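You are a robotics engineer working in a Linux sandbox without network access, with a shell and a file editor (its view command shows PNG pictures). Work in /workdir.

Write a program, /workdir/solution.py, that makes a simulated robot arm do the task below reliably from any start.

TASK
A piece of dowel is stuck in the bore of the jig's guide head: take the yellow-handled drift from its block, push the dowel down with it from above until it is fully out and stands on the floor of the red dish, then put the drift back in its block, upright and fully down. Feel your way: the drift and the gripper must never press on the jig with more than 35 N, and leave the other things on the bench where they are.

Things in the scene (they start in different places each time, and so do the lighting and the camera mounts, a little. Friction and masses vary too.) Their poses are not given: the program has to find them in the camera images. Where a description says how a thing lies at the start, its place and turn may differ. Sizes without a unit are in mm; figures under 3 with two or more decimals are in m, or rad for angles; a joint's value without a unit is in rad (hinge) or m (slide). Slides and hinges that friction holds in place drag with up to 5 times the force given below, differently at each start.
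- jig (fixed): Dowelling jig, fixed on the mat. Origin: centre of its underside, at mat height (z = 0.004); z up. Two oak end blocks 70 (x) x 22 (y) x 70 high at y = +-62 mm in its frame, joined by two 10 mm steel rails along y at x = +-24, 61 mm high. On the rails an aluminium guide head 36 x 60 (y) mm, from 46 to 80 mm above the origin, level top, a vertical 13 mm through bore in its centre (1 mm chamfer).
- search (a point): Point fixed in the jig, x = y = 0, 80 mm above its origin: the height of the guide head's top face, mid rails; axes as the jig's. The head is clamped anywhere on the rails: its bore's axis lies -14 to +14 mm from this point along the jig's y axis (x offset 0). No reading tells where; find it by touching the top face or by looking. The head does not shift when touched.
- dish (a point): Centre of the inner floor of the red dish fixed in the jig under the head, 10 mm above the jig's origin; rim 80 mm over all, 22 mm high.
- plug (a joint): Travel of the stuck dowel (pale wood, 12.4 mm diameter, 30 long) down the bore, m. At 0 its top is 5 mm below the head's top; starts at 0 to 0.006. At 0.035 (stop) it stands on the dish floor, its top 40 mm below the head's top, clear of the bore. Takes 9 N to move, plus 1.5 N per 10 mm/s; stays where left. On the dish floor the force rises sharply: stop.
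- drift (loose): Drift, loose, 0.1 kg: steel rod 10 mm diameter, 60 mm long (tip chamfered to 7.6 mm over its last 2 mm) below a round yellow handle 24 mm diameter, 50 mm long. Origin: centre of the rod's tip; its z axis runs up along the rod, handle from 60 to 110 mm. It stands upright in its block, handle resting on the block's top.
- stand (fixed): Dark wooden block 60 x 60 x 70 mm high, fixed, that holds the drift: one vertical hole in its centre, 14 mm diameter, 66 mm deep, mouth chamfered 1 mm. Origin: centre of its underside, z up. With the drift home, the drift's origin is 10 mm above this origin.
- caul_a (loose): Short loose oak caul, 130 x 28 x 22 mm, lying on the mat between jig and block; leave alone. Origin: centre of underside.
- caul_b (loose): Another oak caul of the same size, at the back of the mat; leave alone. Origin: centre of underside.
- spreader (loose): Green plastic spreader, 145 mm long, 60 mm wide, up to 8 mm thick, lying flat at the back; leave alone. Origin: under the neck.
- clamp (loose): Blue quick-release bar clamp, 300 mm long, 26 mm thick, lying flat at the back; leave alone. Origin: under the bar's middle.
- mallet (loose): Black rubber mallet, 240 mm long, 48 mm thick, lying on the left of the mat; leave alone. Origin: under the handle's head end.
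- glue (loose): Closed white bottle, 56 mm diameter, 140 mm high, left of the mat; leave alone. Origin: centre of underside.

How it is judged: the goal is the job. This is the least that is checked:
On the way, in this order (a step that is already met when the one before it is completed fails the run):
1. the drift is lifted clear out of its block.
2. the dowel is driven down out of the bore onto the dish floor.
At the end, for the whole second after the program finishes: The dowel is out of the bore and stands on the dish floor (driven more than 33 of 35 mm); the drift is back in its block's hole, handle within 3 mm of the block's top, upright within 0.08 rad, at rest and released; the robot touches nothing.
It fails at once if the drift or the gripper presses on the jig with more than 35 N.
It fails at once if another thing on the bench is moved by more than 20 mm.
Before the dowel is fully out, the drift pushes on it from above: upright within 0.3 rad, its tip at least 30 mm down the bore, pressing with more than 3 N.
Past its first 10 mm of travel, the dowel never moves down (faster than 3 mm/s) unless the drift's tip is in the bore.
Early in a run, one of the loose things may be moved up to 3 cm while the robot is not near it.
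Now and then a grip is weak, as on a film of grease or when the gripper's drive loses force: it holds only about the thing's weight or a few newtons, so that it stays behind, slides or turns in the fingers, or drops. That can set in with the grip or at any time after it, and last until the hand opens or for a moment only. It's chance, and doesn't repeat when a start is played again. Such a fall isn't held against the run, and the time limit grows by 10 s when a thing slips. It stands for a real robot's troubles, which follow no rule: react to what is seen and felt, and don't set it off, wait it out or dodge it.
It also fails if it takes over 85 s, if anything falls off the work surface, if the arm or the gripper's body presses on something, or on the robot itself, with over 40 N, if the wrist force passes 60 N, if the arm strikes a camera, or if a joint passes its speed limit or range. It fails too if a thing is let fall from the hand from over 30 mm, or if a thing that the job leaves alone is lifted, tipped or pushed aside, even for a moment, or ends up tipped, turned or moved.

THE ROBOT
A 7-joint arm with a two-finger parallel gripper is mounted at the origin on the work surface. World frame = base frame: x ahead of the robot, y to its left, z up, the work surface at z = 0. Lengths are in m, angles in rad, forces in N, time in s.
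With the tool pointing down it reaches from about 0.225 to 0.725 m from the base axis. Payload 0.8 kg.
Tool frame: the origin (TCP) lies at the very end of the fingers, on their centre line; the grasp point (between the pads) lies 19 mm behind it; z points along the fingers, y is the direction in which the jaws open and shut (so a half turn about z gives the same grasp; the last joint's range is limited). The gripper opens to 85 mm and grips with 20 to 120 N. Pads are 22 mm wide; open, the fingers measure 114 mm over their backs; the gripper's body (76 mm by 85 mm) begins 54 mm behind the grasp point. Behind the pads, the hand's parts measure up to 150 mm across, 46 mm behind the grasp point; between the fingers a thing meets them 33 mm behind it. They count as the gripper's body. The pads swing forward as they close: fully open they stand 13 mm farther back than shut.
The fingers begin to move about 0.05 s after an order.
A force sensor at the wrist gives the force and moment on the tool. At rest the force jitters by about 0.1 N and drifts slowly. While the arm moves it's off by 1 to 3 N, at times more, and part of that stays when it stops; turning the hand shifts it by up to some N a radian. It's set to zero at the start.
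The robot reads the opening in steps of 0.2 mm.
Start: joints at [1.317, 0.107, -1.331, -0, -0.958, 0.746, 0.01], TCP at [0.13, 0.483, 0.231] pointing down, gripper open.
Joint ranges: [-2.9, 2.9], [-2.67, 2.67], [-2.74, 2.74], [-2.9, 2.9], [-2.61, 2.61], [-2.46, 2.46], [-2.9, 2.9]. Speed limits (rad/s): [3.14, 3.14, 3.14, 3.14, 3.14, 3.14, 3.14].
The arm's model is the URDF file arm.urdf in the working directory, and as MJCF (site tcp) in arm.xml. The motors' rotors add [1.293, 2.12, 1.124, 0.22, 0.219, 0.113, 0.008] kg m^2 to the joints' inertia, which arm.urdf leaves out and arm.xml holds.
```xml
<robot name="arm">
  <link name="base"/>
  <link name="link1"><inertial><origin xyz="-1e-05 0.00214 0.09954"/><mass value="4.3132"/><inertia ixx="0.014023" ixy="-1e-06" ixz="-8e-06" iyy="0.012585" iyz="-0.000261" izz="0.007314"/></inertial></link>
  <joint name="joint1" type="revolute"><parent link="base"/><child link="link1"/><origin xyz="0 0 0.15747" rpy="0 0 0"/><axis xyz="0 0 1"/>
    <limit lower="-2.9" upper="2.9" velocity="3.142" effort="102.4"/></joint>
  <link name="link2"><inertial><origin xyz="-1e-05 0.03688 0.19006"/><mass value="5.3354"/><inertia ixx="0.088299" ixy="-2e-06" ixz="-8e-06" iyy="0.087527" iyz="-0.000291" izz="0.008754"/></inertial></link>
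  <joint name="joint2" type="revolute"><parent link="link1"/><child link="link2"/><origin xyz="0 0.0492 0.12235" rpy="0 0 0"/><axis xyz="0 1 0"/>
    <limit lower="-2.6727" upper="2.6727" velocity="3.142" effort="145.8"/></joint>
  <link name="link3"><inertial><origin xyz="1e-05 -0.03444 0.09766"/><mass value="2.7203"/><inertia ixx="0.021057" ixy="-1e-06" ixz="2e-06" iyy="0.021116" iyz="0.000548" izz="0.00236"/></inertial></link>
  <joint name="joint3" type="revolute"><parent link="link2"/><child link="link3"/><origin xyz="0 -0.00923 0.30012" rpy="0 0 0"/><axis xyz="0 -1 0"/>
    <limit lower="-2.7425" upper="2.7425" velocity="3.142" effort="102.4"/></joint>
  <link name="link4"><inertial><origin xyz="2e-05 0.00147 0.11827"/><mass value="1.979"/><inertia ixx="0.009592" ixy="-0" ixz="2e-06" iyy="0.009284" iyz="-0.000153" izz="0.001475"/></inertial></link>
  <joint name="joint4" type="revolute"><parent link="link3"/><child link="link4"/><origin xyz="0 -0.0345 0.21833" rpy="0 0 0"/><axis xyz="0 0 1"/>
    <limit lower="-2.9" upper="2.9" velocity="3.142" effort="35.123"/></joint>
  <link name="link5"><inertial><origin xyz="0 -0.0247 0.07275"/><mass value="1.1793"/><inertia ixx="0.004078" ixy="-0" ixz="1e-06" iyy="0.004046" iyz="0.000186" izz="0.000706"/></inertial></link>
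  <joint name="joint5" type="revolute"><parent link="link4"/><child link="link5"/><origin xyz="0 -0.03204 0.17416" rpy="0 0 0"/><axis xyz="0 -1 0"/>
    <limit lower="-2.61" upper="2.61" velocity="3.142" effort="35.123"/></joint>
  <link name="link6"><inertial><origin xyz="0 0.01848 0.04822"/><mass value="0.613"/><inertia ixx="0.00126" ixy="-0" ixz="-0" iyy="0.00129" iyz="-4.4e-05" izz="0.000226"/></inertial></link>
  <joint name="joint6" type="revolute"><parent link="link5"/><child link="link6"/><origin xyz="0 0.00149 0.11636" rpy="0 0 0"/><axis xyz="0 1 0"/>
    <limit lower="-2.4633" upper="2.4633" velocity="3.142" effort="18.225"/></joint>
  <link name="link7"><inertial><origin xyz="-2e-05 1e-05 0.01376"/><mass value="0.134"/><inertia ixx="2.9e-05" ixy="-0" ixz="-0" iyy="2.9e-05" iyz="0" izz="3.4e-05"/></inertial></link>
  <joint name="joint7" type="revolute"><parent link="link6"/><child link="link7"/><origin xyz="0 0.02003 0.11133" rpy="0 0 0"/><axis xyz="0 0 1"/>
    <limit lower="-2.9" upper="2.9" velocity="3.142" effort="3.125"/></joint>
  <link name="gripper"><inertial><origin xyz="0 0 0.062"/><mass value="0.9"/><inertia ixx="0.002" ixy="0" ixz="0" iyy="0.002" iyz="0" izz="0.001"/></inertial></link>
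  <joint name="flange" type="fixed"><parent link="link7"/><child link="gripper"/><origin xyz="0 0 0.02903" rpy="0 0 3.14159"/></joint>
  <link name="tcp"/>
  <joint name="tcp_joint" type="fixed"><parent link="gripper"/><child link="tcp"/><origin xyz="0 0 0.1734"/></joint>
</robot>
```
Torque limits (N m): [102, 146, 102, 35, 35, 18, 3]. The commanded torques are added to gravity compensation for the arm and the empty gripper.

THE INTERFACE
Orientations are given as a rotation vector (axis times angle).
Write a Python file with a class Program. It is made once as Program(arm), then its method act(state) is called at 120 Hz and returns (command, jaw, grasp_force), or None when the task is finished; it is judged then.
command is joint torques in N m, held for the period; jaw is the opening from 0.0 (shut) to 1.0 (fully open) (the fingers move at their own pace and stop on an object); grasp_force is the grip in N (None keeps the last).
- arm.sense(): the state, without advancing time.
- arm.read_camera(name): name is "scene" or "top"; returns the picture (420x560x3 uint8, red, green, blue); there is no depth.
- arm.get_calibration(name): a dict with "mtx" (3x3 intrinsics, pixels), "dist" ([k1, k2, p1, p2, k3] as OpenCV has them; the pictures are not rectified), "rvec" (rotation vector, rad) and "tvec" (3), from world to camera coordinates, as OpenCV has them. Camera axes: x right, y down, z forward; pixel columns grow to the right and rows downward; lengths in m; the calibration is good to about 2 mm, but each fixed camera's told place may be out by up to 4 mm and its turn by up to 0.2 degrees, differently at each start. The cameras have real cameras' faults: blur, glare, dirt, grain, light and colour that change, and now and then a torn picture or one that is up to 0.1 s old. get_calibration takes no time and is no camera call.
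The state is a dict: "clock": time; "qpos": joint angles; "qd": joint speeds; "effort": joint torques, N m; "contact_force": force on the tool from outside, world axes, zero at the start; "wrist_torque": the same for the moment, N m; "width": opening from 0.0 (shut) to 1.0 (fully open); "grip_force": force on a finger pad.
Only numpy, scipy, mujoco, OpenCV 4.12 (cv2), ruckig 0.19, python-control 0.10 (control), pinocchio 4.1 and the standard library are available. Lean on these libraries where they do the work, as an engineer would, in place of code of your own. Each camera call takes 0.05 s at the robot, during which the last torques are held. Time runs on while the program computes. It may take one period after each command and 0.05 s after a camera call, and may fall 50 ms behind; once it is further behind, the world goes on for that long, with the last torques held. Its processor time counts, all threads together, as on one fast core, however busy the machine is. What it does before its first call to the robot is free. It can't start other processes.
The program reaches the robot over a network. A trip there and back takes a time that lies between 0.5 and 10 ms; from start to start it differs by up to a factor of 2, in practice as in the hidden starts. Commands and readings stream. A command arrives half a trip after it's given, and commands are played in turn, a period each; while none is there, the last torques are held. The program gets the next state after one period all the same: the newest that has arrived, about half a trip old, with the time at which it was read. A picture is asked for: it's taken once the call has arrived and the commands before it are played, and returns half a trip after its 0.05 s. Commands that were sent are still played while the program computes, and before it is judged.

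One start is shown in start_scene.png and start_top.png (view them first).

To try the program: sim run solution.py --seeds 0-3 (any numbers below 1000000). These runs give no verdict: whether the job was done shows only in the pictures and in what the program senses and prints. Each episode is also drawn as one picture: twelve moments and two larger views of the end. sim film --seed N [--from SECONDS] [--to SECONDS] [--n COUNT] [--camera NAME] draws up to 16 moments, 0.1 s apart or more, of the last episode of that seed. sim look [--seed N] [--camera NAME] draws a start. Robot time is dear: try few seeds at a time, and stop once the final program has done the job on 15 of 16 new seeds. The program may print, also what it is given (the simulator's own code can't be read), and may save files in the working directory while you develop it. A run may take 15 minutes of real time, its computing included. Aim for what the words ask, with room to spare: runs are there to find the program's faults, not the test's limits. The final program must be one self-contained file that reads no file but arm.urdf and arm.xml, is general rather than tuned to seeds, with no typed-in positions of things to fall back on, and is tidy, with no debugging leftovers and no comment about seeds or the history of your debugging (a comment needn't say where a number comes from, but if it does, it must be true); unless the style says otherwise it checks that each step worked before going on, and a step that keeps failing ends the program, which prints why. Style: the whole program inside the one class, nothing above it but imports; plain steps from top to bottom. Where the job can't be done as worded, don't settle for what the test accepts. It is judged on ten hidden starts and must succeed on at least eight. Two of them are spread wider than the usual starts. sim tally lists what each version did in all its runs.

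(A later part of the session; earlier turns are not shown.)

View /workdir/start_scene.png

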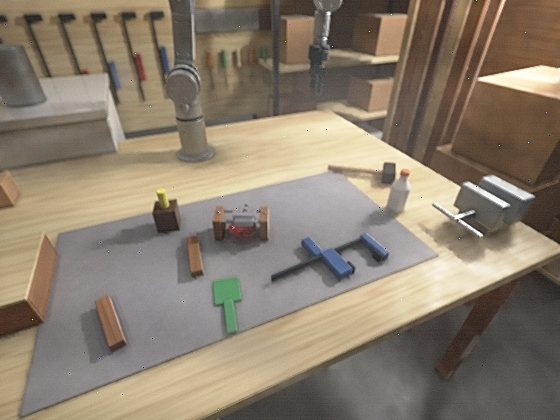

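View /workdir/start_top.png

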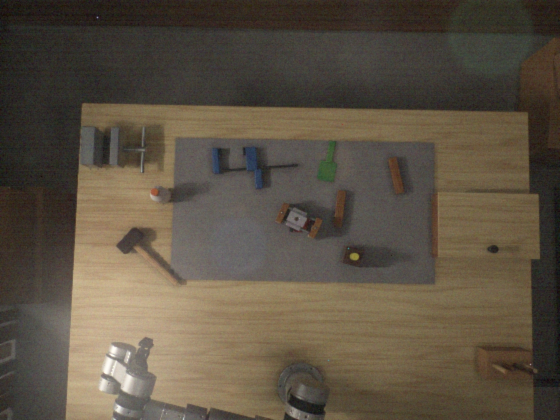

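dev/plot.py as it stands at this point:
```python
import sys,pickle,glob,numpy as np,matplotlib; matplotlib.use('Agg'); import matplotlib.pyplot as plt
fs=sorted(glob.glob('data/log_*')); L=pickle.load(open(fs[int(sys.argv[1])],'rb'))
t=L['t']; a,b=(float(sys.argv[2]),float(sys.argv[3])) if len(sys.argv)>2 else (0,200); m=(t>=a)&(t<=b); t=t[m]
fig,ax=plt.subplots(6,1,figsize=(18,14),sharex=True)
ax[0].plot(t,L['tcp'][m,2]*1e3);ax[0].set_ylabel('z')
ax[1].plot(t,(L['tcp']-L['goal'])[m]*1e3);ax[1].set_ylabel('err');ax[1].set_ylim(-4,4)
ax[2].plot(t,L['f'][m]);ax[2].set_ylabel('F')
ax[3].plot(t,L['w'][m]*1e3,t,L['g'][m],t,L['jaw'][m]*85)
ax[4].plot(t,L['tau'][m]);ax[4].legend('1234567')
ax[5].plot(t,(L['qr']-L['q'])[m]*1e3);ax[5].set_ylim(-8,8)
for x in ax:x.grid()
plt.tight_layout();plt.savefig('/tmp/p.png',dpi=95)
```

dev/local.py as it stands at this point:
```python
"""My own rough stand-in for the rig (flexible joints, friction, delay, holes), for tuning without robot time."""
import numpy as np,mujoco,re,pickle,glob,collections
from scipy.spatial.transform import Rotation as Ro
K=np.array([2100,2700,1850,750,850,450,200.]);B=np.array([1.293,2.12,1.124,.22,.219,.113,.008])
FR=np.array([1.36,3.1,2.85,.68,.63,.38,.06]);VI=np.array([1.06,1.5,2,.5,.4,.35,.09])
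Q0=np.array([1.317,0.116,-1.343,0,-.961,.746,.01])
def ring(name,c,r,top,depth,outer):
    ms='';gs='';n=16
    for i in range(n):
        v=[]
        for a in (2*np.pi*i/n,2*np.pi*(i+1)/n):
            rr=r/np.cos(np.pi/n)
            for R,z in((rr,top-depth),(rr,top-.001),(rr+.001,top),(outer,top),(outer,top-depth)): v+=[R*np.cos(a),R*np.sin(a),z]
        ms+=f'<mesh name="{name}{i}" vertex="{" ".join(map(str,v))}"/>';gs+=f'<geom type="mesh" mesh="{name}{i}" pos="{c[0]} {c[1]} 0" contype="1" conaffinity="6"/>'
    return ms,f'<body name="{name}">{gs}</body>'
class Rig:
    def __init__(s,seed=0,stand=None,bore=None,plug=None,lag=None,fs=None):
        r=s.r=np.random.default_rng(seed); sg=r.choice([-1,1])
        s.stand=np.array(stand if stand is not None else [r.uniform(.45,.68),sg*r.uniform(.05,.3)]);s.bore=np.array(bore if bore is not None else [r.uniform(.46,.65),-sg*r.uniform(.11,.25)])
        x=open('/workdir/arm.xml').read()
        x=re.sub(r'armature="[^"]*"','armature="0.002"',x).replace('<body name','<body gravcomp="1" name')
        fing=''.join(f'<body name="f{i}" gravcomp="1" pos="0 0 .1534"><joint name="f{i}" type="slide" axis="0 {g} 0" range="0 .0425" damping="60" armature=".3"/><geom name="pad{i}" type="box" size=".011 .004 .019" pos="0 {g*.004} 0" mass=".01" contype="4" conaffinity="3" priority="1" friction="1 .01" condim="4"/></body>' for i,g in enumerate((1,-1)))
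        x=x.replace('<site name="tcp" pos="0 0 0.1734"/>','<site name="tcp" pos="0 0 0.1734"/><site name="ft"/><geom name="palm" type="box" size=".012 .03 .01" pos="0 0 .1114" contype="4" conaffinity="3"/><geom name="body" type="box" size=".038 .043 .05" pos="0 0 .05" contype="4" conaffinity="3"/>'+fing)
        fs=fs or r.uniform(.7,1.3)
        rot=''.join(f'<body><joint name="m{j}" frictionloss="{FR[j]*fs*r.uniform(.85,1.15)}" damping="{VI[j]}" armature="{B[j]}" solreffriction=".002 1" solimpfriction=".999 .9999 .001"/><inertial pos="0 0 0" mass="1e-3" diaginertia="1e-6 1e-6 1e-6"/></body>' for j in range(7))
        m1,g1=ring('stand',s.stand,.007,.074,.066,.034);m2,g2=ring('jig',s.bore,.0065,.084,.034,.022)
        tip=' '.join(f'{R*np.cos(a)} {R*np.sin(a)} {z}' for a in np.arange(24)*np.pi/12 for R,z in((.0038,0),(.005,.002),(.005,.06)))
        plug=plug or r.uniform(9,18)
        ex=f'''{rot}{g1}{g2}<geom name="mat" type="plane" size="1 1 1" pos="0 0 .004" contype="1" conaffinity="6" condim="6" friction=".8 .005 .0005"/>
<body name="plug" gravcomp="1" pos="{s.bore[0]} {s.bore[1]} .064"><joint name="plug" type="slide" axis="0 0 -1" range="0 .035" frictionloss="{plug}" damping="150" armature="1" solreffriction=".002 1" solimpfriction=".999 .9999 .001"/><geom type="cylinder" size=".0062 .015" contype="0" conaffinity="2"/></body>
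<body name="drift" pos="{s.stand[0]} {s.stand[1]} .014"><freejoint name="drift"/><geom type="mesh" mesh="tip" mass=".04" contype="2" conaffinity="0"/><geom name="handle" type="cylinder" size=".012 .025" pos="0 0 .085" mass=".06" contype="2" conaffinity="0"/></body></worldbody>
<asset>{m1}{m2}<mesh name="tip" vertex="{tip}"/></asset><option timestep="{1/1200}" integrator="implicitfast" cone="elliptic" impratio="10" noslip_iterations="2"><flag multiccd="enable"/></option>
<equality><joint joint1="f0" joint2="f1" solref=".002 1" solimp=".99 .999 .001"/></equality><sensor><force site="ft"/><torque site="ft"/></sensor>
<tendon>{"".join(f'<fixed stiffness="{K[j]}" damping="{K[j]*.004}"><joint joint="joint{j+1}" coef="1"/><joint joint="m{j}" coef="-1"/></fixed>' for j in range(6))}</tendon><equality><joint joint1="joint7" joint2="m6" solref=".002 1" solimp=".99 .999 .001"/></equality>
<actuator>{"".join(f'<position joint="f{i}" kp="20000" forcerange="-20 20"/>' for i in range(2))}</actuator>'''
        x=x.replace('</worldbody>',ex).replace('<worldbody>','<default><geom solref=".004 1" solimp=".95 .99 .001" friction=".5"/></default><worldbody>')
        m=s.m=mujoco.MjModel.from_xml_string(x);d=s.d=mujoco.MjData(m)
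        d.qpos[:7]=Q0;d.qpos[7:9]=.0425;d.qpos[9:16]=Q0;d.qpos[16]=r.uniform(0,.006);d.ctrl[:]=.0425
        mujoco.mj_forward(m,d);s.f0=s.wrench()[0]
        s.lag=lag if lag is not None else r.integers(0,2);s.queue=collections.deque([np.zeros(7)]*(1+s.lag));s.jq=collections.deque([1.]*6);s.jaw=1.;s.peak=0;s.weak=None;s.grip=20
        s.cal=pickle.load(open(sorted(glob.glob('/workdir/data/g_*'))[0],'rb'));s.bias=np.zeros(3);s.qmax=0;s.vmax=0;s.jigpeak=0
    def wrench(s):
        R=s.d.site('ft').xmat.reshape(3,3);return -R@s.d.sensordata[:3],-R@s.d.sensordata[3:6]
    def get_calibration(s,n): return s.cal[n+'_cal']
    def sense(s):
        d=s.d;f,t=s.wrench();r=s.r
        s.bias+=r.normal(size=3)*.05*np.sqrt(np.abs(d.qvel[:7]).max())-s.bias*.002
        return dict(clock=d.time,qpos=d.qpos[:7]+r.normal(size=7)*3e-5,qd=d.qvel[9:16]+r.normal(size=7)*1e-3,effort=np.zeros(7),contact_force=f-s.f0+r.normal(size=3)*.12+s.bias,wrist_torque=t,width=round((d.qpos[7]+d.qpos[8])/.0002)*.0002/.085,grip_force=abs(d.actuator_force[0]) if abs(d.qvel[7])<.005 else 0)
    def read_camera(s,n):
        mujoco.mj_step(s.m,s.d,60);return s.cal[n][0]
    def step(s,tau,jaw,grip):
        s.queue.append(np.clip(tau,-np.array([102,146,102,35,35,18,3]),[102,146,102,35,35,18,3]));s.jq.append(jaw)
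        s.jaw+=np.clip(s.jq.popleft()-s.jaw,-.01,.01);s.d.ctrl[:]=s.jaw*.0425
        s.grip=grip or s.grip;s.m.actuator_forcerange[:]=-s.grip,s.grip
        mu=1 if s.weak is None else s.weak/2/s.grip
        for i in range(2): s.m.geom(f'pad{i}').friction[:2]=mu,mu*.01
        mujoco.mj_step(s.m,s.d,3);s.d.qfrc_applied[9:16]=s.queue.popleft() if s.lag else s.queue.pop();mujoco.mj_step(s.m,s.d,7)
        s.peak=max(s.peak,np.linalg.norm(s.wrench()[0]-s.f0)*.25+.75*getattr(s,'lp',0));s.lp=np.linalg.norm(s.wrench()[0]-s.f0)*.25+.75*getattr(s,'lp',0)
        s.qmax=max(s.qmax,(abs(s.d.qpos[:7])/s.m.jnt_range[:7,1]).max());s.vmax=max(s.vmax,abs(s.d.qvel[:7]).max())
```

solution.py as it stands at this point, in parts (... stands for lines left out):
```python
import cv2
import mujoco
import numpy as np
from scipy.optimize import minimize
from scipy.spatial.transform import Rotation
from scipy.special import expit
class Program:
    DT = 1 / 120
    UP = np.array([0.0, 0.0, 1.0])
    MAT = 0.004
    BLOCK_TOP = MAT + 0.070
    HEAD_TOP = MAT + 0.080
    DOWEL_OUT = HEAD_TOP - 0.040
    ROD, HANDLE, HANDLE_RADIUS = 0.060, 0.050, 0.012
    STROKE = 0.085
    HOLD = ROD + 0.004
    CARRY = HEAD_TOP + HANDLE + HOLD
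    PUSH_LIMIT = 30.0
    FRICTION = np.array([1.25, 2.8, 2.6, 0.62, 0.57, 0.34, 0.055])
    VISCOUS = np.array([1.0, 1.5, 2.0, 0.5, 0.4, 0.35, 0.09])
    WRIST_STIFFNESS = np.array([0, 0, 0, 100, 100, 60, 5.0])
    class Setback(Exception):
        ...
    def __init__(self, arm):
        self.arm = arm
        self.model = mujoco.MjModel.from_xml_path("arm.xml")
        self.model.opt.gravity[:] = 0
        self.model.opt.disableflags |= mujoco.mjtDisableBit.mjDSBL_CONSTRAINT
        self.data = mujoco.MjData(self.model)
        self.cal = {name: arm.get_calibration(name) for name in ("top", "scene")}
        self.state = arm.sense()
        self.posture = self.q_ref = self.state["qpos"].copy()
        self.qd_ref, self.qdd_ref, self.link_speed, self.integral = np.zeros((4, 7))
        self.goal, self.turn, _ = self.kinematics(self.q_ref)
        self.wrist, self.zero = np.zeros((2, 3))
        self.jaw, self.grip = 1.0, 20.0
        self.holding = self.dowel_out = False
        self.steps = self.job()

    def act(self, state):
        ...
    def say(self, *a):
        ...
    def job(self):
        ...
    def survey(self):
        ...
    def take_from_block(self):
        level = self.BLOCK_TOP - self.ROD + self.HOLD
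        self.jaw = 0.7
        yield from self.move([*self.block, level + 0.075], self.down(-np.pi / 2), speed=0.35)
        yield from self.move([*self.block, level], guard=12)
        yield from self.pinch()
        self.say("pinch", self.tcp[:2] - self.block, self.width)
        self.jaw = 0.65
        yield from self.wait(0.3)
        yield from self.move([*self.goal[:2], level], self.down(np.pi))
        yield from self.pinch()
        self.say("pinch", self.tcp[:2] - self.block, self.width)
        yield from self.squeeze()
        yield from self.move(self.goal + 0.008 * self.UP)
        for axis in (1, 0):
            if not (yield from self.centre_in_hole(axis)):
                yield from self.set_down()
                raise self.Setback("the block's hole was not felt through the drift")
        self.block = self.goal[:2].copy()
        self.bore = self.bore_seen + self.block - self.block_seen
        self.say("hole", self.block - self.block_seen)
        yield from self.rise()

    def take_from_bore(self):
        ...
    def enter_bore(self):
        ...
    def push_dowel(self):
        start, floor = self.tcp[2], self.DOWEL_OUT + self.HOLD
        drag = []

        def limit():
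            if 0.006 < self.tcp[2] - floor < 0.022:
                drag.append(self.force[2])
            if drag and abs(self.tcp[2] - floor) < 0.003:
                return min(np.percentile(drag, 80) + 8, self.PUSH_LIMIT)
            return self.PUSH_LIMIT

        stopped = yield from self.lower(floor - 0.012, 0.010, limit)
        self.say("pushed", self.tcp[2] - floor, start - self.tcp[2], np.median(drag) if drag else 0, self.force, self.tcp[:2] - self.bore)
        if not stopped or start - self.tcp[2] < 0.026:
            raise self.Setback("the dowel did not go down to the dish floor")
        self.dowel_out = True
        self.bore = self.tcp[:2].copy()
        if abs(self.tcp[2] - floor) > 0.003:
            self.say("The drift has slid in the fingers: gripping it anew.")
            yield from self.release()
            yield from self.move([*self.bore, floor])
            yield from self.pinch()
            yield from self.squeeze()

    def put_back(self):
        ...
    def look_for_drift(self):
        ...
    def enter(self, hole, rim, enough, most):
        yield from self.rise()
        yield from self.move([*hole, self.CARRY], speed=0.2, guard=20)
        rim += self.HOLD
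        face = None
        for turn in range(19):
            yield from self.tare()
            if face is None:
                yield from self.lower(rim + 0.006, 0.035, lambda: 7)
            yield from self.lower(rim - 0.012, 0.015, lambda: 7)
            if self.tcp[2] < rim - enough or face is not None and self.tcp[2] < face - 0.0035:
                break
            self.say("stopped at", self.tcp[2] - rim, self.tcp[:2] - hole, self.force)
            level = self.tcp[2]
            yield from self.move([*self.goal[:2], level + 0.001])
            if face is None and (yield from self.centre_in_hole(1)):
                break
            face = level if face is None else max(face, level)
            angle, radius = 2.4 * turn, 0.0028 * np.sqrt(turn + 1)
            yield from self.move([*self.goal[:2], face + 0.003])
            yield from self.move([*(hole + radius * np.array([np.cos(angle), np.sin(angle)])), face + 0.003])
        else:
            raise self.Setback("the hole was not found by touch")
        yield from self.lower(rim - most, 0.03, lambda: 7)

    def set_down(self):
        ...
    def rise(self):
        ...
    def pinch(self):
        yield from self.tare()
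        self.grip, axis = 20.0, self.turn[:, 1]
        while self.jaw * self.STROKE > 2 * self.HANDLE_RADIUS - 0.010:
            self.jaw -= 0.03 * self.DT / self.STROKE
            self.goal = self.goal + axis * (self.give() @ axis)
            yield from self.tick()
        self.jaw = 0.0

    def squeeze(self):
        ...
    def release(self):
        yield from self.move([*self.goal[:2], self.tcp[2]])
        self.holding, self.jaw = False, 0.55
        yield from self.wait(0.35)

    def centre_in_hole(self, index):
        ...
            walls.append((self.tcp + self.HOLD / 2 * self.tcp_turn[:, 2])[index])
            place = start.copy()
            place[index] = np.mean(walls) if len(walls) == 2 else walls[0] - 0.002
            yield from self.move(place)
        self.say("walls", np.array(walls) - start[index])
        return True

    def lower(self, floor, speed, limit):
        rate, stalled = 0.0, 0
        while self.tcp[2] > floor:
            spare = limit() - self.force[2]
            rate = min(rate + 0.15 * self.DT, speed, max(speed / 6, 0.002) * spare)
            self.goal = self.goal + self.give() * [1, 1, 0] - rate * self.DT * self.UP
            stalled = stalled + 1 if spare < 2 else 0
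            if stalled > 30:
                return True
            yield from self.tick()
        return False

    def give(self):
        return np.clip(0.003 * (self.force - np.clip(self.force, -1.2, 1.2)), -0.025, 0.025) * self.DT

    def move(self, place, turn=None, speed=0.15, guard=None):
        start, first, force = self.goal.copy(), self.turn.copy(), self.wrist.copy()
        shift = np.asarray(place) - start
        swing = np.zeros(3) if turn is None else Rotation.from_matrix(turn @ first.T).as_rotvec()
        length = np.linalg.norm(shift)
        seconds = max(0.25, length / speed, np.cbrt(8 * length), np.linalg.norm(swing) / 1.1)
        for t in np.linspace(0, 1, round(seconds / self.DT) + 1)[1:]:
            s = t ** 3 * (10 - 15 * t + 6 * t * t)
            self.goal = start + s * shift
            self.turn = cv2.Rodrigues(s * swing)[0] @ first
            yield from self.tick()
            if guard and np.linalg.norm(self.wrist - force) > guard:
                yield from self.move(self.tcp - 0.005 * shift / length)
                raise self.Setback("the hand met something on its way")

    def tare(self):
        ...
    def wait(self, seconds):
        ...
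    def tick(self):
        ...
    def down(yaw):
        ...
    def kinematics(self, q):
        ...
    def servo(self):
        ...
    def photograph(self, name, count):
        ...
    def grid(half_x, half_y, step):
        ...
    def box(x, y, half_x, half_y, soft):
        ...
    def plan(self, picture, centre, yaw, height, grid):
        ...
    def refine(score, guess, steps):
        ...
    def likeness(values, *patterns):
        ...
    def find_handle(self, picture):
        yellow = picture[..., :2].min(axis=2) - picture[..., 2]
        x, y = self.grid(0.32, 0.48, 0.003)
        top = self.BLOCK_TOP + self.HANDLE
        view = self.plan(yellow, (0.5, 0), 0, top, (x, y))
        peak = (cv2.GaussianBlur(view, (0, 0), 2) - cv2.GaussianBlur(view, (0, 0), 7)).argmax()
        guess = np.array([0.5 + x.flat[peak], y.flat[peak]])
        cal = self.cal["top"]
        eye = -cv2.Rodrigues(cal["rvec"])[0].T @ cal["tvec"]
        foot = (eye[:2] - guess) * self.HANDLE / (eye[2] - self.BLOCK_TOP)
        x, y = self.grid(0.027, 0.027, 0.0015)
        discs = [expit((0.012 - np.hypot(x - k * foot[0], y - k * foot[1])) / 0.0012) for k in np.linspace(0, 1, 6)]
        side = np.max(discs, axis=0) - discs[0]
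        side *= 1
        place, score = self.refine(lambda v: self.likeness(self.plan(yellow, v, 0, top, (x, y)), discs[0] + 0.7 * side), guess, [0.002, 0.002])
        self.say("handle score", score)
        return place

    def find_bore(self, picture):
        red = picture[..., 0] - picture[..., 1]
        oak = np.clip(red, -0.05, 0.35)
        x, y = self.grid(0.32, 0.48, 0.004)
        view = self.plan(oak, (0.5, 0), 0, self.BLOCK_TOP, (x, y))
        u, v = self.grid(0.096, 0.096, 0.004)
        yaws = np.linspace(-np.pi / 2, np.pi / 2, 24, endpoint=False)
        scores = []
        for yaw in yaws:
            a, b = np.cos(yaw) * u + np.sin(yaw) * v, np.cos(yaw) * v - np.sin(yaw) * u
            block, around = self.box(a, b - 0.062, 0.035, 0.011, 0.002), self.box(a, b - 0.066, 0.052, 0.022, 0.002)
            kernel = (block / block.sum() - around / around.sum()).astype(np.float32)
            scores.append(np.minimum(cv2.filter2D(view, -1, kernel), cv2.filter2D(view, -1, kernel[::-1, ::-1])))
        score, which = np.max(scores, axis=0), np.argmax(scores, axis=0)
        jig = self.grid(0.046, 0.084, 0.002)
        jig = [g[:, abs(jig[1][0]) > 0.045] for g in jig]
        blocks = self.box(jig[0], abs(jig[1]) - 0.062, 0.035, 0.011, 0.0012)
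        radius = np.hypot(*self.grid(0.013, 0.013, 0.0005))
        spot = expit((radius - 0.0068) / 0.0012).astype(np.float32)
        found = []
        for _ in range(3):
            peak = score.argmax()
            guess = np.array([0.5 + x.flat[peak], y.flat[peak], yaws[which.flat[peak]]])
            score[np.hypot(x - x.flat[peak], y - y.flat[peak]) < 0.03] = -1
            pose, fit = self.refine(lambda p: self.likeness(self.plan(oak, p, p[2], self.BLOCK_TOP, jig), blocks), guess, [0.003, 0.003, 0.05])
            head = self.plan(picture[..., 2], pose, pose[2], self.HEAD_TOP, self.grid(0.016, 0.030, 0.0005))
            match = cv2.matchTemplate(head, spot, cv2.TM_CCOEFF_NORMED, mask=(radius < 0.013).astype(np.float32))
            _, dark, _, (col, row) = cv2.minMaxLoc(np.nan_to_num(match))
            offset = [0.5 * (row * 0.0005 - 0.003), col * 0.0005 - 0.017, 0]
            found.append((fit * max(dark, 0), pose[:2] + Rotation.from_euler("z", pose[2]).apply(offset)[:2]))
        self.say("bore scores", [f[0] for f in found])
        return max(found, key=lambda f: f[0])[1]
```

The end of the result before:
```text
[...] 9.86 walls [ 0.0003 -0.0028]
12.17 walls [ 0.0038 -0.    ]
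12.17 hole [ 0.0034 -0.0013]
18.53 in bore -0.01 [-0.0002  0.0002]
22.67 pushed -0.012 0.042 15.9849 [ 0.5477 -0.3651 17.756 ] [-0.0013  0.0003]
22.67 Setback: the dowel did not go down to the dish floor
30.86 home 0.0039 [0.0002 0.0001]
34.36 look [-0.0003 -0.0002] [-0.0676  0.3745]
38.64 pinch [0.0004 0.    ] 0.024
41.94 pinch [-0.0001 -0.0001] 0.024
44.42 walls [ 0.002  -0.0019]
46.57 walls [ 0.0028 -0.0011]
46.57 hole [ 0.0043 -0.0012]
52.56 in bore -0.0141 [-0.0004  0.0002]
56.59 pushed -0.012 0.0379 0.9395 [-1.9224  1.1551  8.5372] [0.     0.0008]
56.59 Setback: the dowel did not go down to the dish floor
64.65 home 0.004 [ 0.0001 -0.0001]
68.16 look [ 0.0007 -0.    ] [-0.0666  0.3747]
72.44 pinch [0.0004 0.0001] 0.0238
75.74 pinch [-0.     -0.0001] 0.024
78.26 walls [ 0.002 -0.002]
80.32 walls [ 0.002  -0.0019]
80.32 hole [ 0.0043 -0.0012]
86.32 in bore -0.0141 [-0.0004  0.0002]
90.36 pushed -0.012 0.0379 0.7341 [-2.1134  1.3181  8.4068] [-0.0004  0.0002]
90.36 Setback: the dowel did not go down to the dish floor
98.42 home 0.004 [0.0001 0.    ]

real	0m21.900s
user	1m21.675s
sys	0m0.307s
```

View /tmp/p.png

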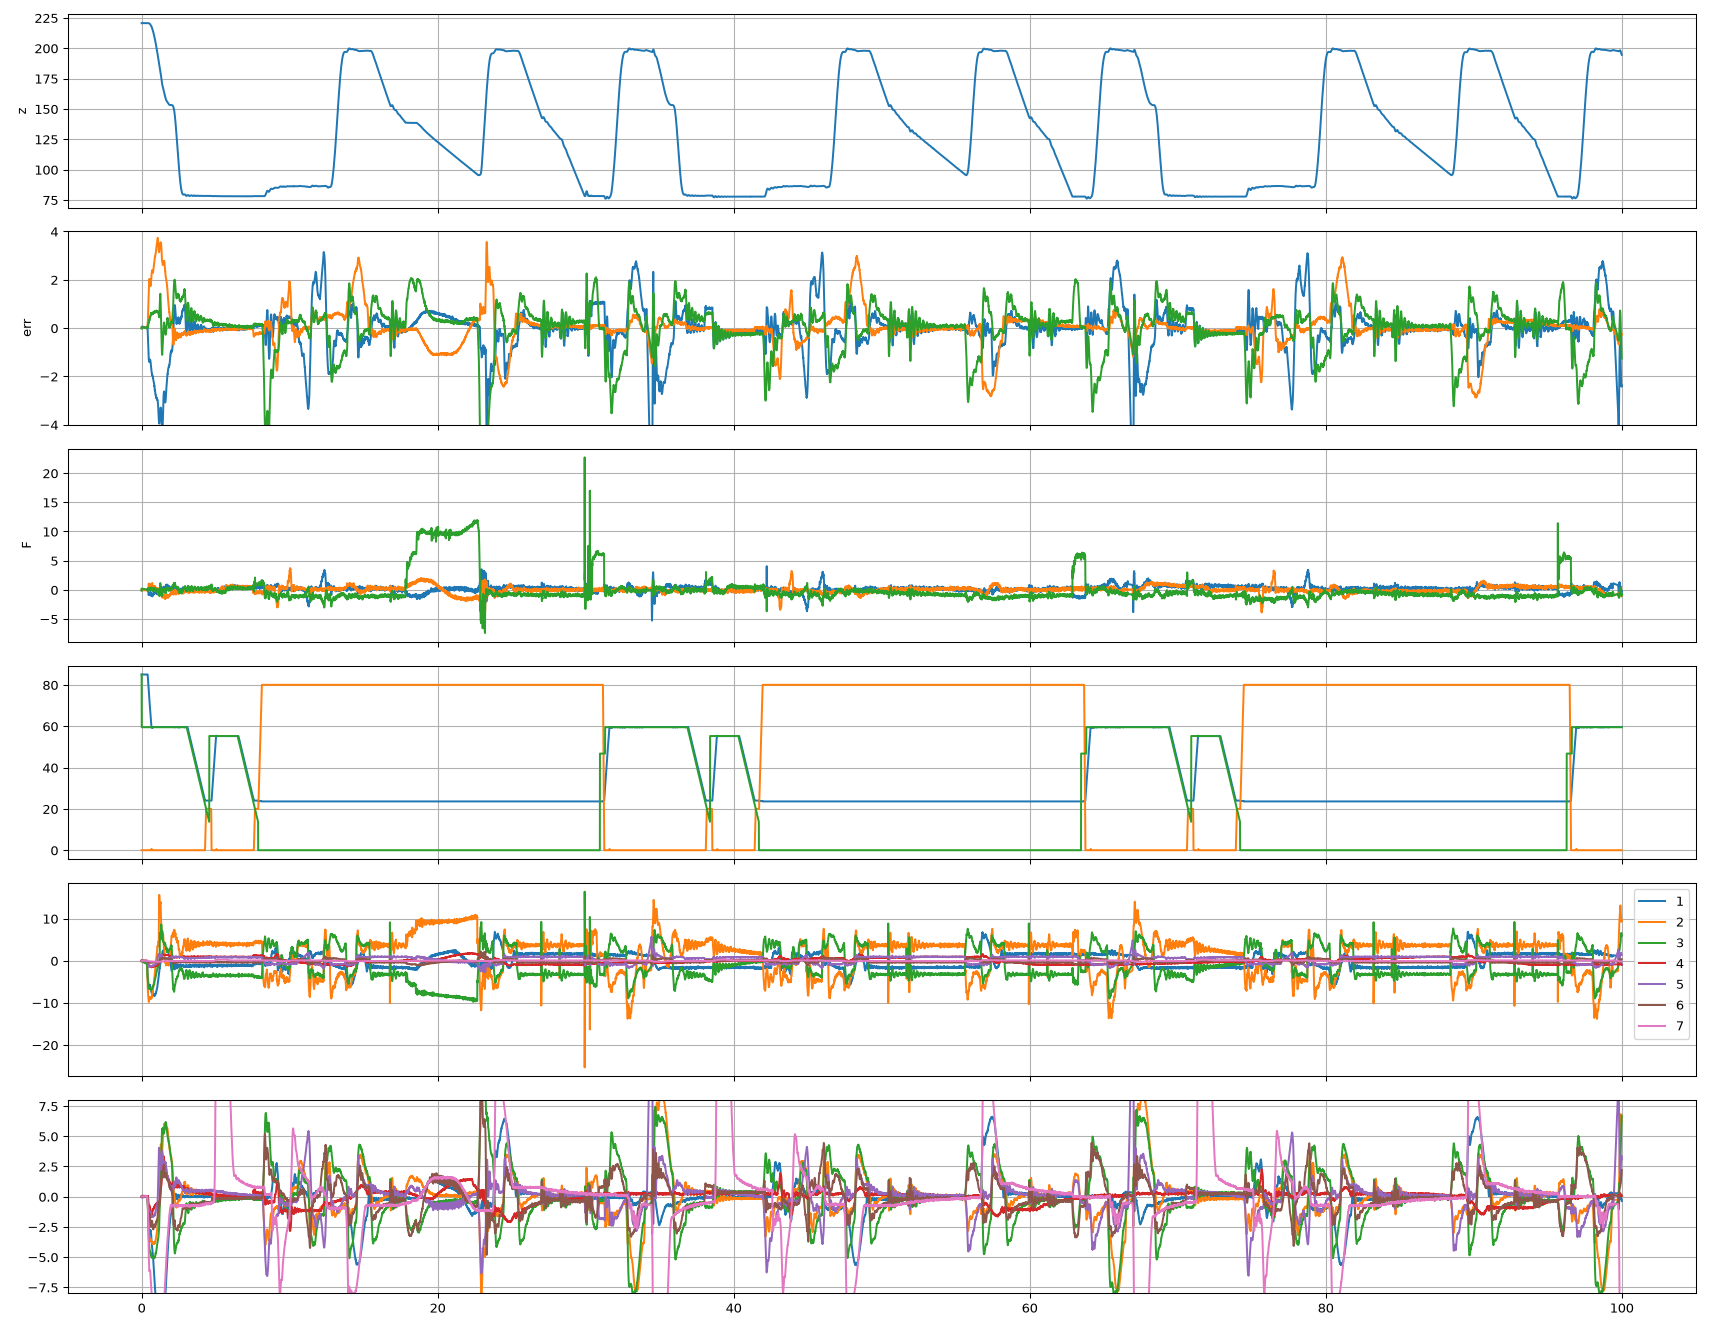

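```bash
cd /workdir; sed -i 's/range="0 .035" /range="0 .035" solreflimit=".003 1" solimplimit=".99 .999 .001" /' dev/local.py; python - <<'E'
s=open('solution.py').read()
a=s.index('    def lower(');b=s.index('    def give(')
s=s[:a]+'''    def lower(self, floor, speed, limit):
        heights = []
        while self.tcp[2] > floor:
            spare = limit() - self.force[2]
            wanted = min(speed, max(speed / 7, 0.002) * spare)
            self.sink += np.clip(wanted - self.sink, -(0.6 if wanted < speed else 0.1) * self.DT, 0.1 * self.DT)
            self.goal = self.goal + self.give() * [1, 1, 0] - self.sink * self.DT * self.UP
            heights = heights + [self.tcp[2]] if spare < 2.5 else []
            if len(heights) > 30 and heights[-30] - heights[-1] < 0.0003:
                self.sink = 0.0
                return True
            yield from self.tick()
        return False

'''+s[b:]
s=s.replace("        self.holding = self.dowel_out = False\n","        self.sink = 0.0\n        self.holding = self.dowel_out = False\n")
s=s.replace("        start, first, force = self.goal.copy()","        self.sink = 0.0\n        start, first, force = self.goal.copy()")
s=s.replace("        yield from self.lower(rim - most, 0.03, lambda: 7)\n","        if (yield from self.lower(rim - most + 0.016, 0.04, lambda: 7)):\n            return\n        yield from self.lower(rim - most, 0.015, lambda: 7)\n")
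s=s.replace('''        self.jaw = 0.65
        yield from self.wait(0.3)
        yield from self.move([*self.goal[:2], level]''','''        self.jaw, found = 0.65, self.tcp[:2]
        yield from self.wait(0.2)
        yield from self.move([*found, level]''')
s=s.replace("> 2 * self.HANDLE_RADIUS - 0.010:","> 2 * self.HANDLE_RADIUS - 0.014:")
s=s.replace("np.clip(0.003 * (self.force - np.clip(self.force, -1.2, 1.2))","np.clip(0.004 * (self.force - np.clip(self.force, -1.0, 1.0))")
open('solution.py','w').write(s)
E
export OMP_NUM_THREADS=1 OPENBLAS_NUM_THREADS=1; python dev/ltest.py "[(i,None,1.2,i==0) for i in range(8)]"; cat solution.py dev/tail.py > dev/run.py; sim run dev/run.py --seeds 1; python dev/plot.py -1
```

View /tmp/p.png

```text
seed 0 None ok=True t=33.3 peak=18.5 q=0.70 v=2.08 err=[0.0001 0.0009] berr=[0.0001 0.0008] drift=[0.513 0.06  0.014]
seed 1 None ok=True t=33.1 peak=25.5 q=0.69 v=2.07 err=[0.0047 0.0014] berr=[0.0009 0.0007] drift=[ 0.669 -0.086  0.014]
seed 2 None ok=True t=35.1 peak=24.2 q=0.70 v=2.07 err=[ 0.0062 -0.002 ] berr=[0.0007 0.0009] drift=[0.52  0.254 0.014]
seed 3 None ok=True t=33.8 peak=24.0 q=0.70 v=2.07 err=[-0.0048  0.0012] berr=[ 0.0011 -0.0013] drift=[0.505 0.25  0.014]
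seed 4 None ok=True t=34.5 peak=25.9 q=0.69 v=2.07 err=[-0.0026 -0.0039] berr=[ 0.0008 -0.0014] drift=[0.567 0.293 0.014]
seed 5 None ok=True t=33.5 peak=27.4 q=0.69 v=2.07 err=[0.0047 0.0027] berr=[-0.0007 -0.    ] drift=[0.636 0.179 0.014]
seed 6 None ok=True t=33.5 peak=27.5 q=0.70 v=2.07 err=[0.0019 0.0069] berr=[ 0.0024 -0.0001] drift=[ 0.53  -0.142  0.014]
seed 7 None ok=True t=34.7 peak=22.2 q=0.69 v=2.07 err=[ 0.0068 -0.0064] berr=[ 0.0006 -0.0002] drift=[0.657 0.244 0.014]
seed 1: ran (36.65 s, 0.25 s of it while the program computed)
  peaks (forces smoothed over 0.04 s; joint_speed as a share of its limit): {'wrist_N': 20.71, 'joint_speed': 0.65}
  printed:
    0.01 handle score 0.9844
    0.01 bore scores [0.7594 0.2498 0.2713]
    0.01 seen [0.6308 0.2535] [ 0.5971 -0.1685]
    4.95 pinch [ 0.0002 -0.    ] 0.0234
    8.28 pinch [ 0.0009 -0.0043] 0.0234
    10.58 walls [-0.     -0.0042]
    13.02 walls [ 0.0029 -0.0012]
    13.02 hole [ 0.001  -0.0063]
    19.43 in bore -0.007 [ 0.0003 -0.0001]
    23.11 pushed -0.0006 0.0335 13.3825 [ 0.1084  0.7702 21.686 ] [ 0.0001 -0.0001]
    31.37 home 0.0039 [0.0002 0.    ]
    35.04 handle score 0.9897
    35.04 look [-0.0002  0.    ] [0.0334 0.4221]
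    Done: the dowel is out and the drift is back in its block.
    /workdir/data/log_1799215492.420.pkl
seed 1 drawn, picture: /workdir/pics/film_19_1.png
1 run
```

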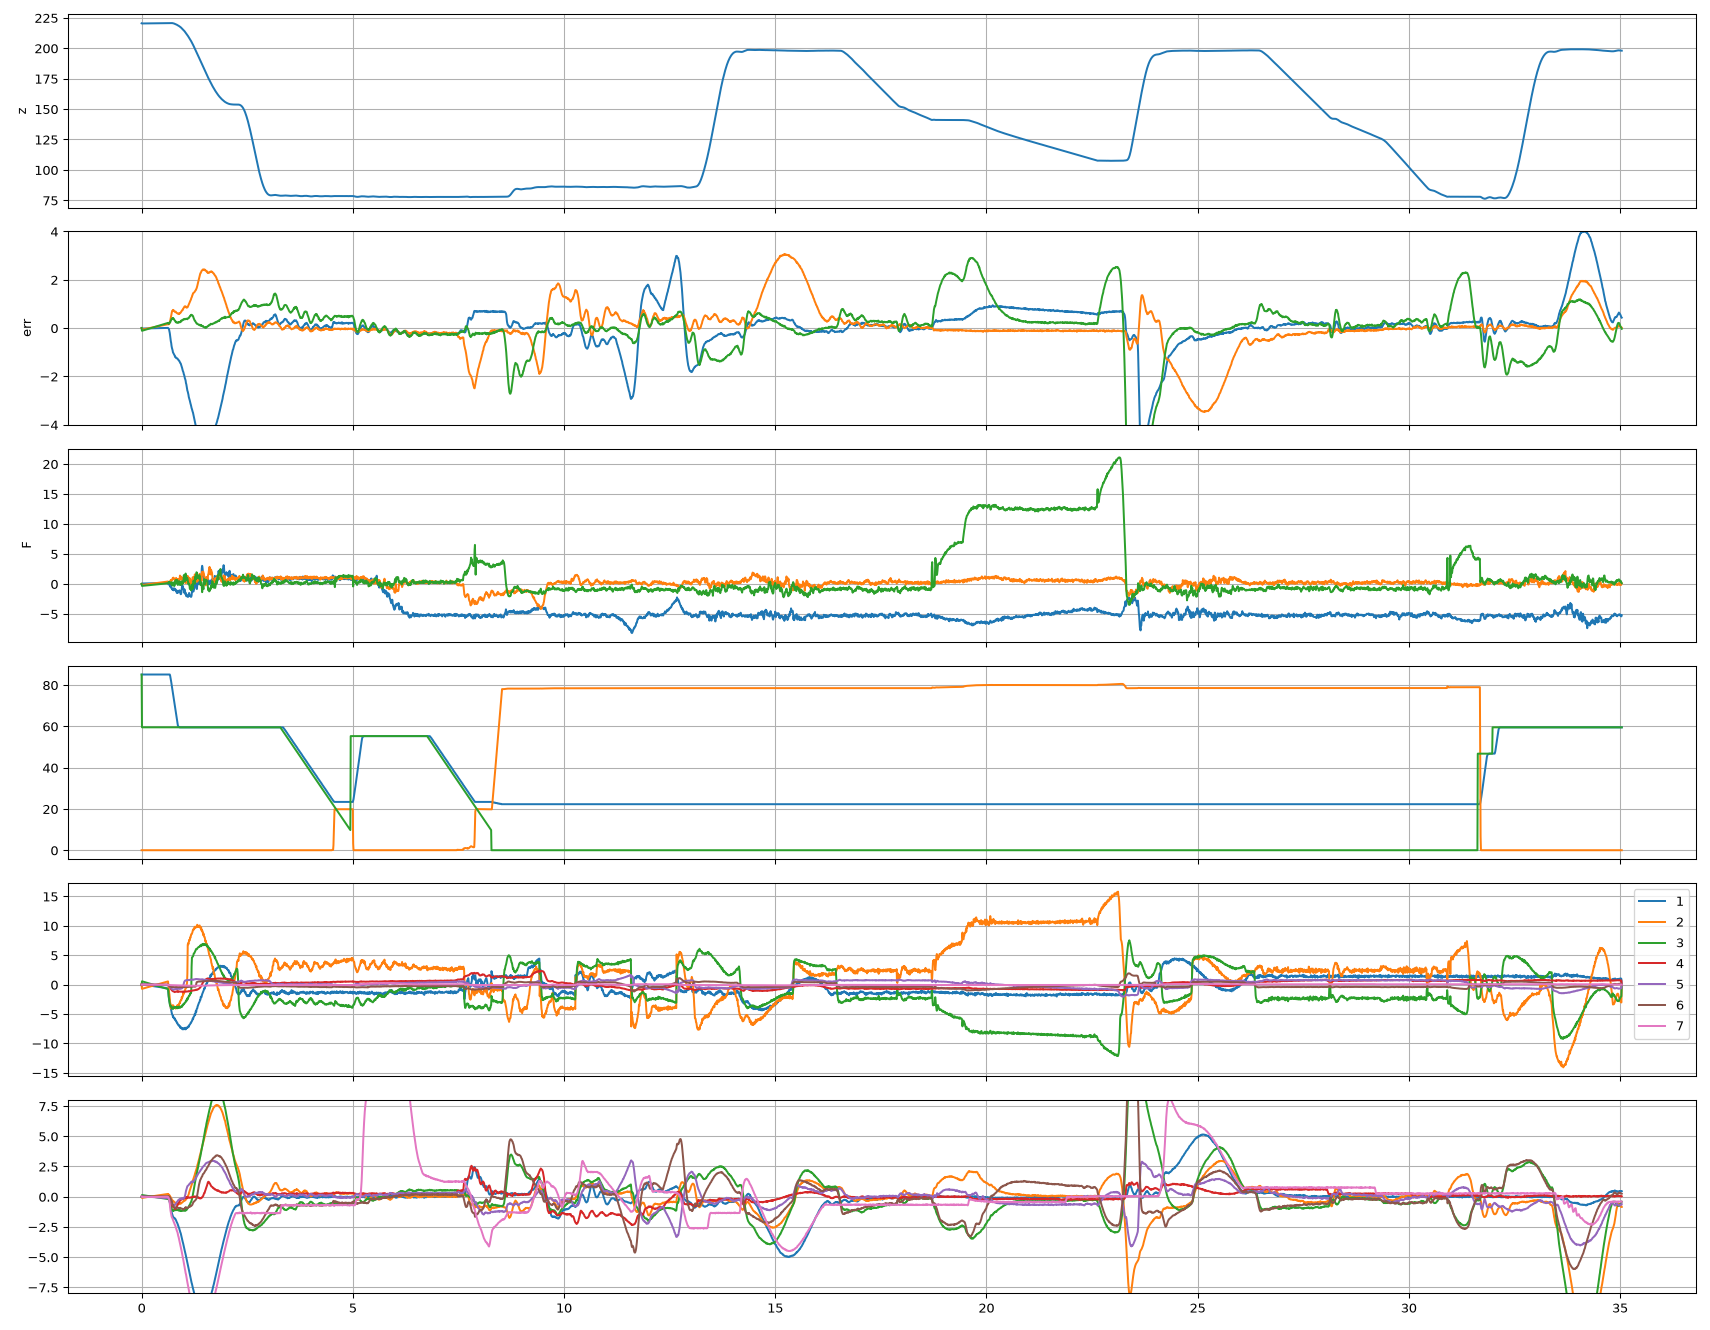

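```bash
cd /workdir; python - <<'E'
s=open('solution.py').read()
s=s.replace('''        if not stopped or start - self.tcp[2] < 0.026:
''','''        yield from self.unload()
        if not stopped or start - self.tcp[2] < 0.025:
''')
s=s.replace("        yield from self.move([*self.goal[:2], self.tcp[2]])\n","        yield from self.unload()\n")
s=s.replace('''    def give(self):''','''    def unload(self):
        for _ in range(150):
            if self.force[2] < 2.0:
                return
            self.goal = self.goal + self.give() * [1, 1, 0] + min(0.001 * (self.force[2] + 2), 0.010) * self.DT * self.UP
            yield from self.tick()

    def give(self):''')
s=s.replace('''        self.say("handle score", score)\n''','').replace('''        self.say("bore scores", [f[0] for f in found])\n''','')
open('solution.py','w').write(s)
E
cat solution.py dev/tail.py > dev/run.py; sim run dev/run.py --seeds 2-9 | grep -v -e walls -e drawn -e printed
```

```text
seed 2: ran (35.61 s, 0.18 s of it while the program computed)
  peaks (forces smoothed over 0.04 s; joint_speed as a share of its limit): {'wrist_N': 21.03, 'joint_speed': 0.66}
    0.01 seen [ 0.5868 -0.0735] [0.5642 0.1253]
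    5.30 pinch [-0.0001 -0.0001] 0.0234
    8.63 pinch [-0.     -0.0003] 0.0234
    13.21 hole [-0.0015 -0.001 ]
    18.57 in bore -0.0074 [-0.     -0.0008]
    22.21 pushed -0.0002 0.0328 13.4216 [ 0.2136  0.1651 21.7437] [-0.0004 -0.001 ]
    30.25 home 0.0042 [ 0.0003 -0.0001]
    34.00 look [0.0003 0.0003] [ 0.0229 -0.1985]
    Done: the dowel is out and the drift is back in its block.
    /workdir/data/log_1799215552.180.pkl
seed 3: ran (36.06 s, 0.1 s of it while the program computed)
  peaks (forces smoothed over 0.04 s; joint_speed as a share of its limit): {'wrist_N': 20.75, 'joint_speed': 0.65}
    0.01 seen [0.5283 0.1906] [ 0.4727 -0.1242]
    4.74 pinch [ 0.0002 -0.    ] 0.0234
    8.07 pinch [0.0004 0.0009] 0.0236
    13.14 hole [0.0006 0.0029]
    19.07 in bore -0.0092 [ 0.0004 -0.    ]
    22.51 pushed -0.0001 0.0309 13.4223 [-0.2015  0.9547 21.7535] [ 0.0003 -0.0001]
    30.76 home 0.0043 [0.0003 0.    ]
    34.45 look [ 0.0003 -0.0001] [0.0559 0.3147]
    Done: the dowel is out and the drift is back in its block.
    /workdir/data/log_1799215554.358.pkl
seed 4: ran (36.56 s, 0.13 s of it while the program computed)
  peaks (forces smoothed over 0.04 s; joint_speed as a share of its limit): {'wrist_N': 20.94, 'joint_speed': 0.65}
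    0.01 seen [ 0.6028 -0.1238] [0.596  0.1535]
    5.38 pinch [ 0.0004 -0.0002] 0.0234
    8.72 pinch [ 0.0004 -0.0004] 0.0234
    13.65 hole [ 0.002  -0.0016]
    19.65 in bore -0.0109 [ 0.0004 -0.    ]
    22.95 pushed -0.0004 0.0295 13.6192 [-0.459  -0.5374 21.9749] [ 0.0003 -0.    ]
    31.14 home 0.0041 [0.0003 0.    ]
    34.95 look [0.0002 0.0002] [ 0.007  -0.2771]
    Done: the dowel is out and the drift is back in its block.
    /workdir/data/log_1799215557.566.pkl
seed 5: ran (36.58 s, 0.23 s of it while the program computed)
  peaks (forces smoothed over 0.04 s; joint_speed as a share of its limit): {'wrist_N': 21.63, 'joint_speed': 0.65}
    0.01 seen [0.6578 0.1466] [ 0.5603 -0.1732]
    5.08 pinch [ 0.     -0.0001] 0.0234
    8.42 pinch [ 0.0001 -0.0001] 0.0234
    13.11 hole [-0.0014 -0.0004]
    19.31 in bore -0.0102 [ 0.0009 -0.0004]
    22.64 pushed -0.0002 0.03 13.9145 [-0.3598  0.1085 22.3522] [ 0.0011 -0.0004]
    31.07 home 0.0043 [0.0002 0.0001]
    34.98 look [0.0002 0.    ] [0.0978 0.3198]
    Done: the dowel is out and the drift is back in its block.
    /workdir/data/log_1799215556.397.pkl
seed 6: ran (37.48 s, 0.21 s of it while the program computed)
  peaks (forces smoothed over 0.04 s; joint_speed as a share of its limit): {'wrist_N': 21.02, 'joint_speed': 0.65}
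    0.01 seen [ 0.6881 -0.0694] [0.4874 0.2395]
    5.51 pinch [-0.     -0.0002] 0.0234
    8.84 pinch [-0.0001 -0.0001] 0.0234
    13.74 hole [-0.0012  0.0007]
    20.04 in bore -0.0099 [0.0003 0.0002]
    23.43 pushed -0.0003 0.0304 13.512 [-0.361  -0.5498 21.8405] [0.0002 0.0002]
    31.94 home 0.0042 [ 0.0002 -0.    ]
    35.88 look [ 0.0001 -0.0002] [ 0.2008 -0.3091]
    Done: the dowel is out and the drift is back in its block.
    /workdir/data/log_1799215598.872.pkl
seed 7: ran (38.45 s, 0.16 s of it while the program computed)
  peaks (forces smoothed over 0.04 s; joint_speed as a share of its limit): {'wrist_N': 19.73, 'joint_speed': 0.65}
    0.01 seen [0.564 0.302] [ 0.5762 -0.2385]
    4.78 pinch [-0. -0.] 0.0234
    8.11 pinch [0.0001 0.    ] 0.0234
    13.07 hole [-0.0003  0.0005]
    20.14 in bore -0.0079 [ 0.0004 -0.0001]
    23.72 pushed -0.0002 0.0323 11.9725 [-0.5175  0.7154 20.3175] [ 0.0002 -0.0001]
    32.99 home 0.0042 [ 0.0003 -0.    ]
    36.83 look [-0.     -0.0004] [-0.0122  0.54  ]
    Done: the dowel is out and the drift is back in its block.
    /workdir/data/log_1799215603.147.pkl
seed 8: ran (53.86 s, 0.2 s of it while the program computed)
  peaks (forces smoothed over 0.04 s; joint_speed as a share of its limit): {'wrist_N': 18.55, 'joint_speed': 0.66}
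    0.01 seen [ 0.6443 -0.075 ] [0.4943 0.2198]
    5.42 pinch [ 0.0001 -0.0002] 0.0234
    8.76 pinch [0.0001 0.0014] 0.0236
    14.51 Setback: the block's hole was not felt through the drift
    17.56 look [-0.0016  0.0006] [ 0.1484 -0.2943]
    21.98 pinch [ 0. -0.] 0.0234
    25.32 pinch [0.0006 0.0014] 0.0234
    30.43 hole [0.0015 0.0032]
    36.55 in bore -0.0095 [0.0004 0.    ]
    39.92 pushed 0.0001 0.0304 11.0295 [-0.7286 -0.9718 19.331 ] [0.0004 0.0001]
    48.39 home 0.0045 [ 0.0003 -0.0001]
    52.25 look [ 0.0002 -0.0001] [ 0.1502 -0.2949]
    Done: the dowel is out and the drift is back in its block.
    /workdir/data/log_1799215635.763.pkl
seed 9: ran (45.85 s, 0.25 s of it while the program computed)
  peaks (forces smoothed over 0.04 s; joint_speed as a share of its limit): {'wrist_N': 31.07, 'joint_speed': 0.65}
    0.01 seen [0.6651 0.0568] [ 0.6386 -0.1637]
    5.27 pinch [-0.0022 -0.0002] 0.0234
    8.60 pinch [-0.0021 -0.0012] 0.0234
    13.09 hole [-0.0033 -0.0027]
    18.58 in bore -0.0073 [ 0.0006 -0.0003]
    22.12 pushed 0.003 0.0297 13.7054 [-1.4177  0.5612 31.7859] [ 0.0008 -0.0003]
    23.38 The drift has slid in the fingers: gripping it anew.
    26.34 Setback: the drift slipped out of the fingers
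    28.84 look [-0.0234 -0.2255] [ 0.0031 -0.005 ]
    40.37 home 0.0046 [ 0.0003 -0.0001]
    44.24 look [ 0.0009 -0.0002] [0.0275 0.2203]
    Done: the dowel is out and the drift is back in its block.
    /workdir/data/log_1799215634.382.pkl
8 run
```

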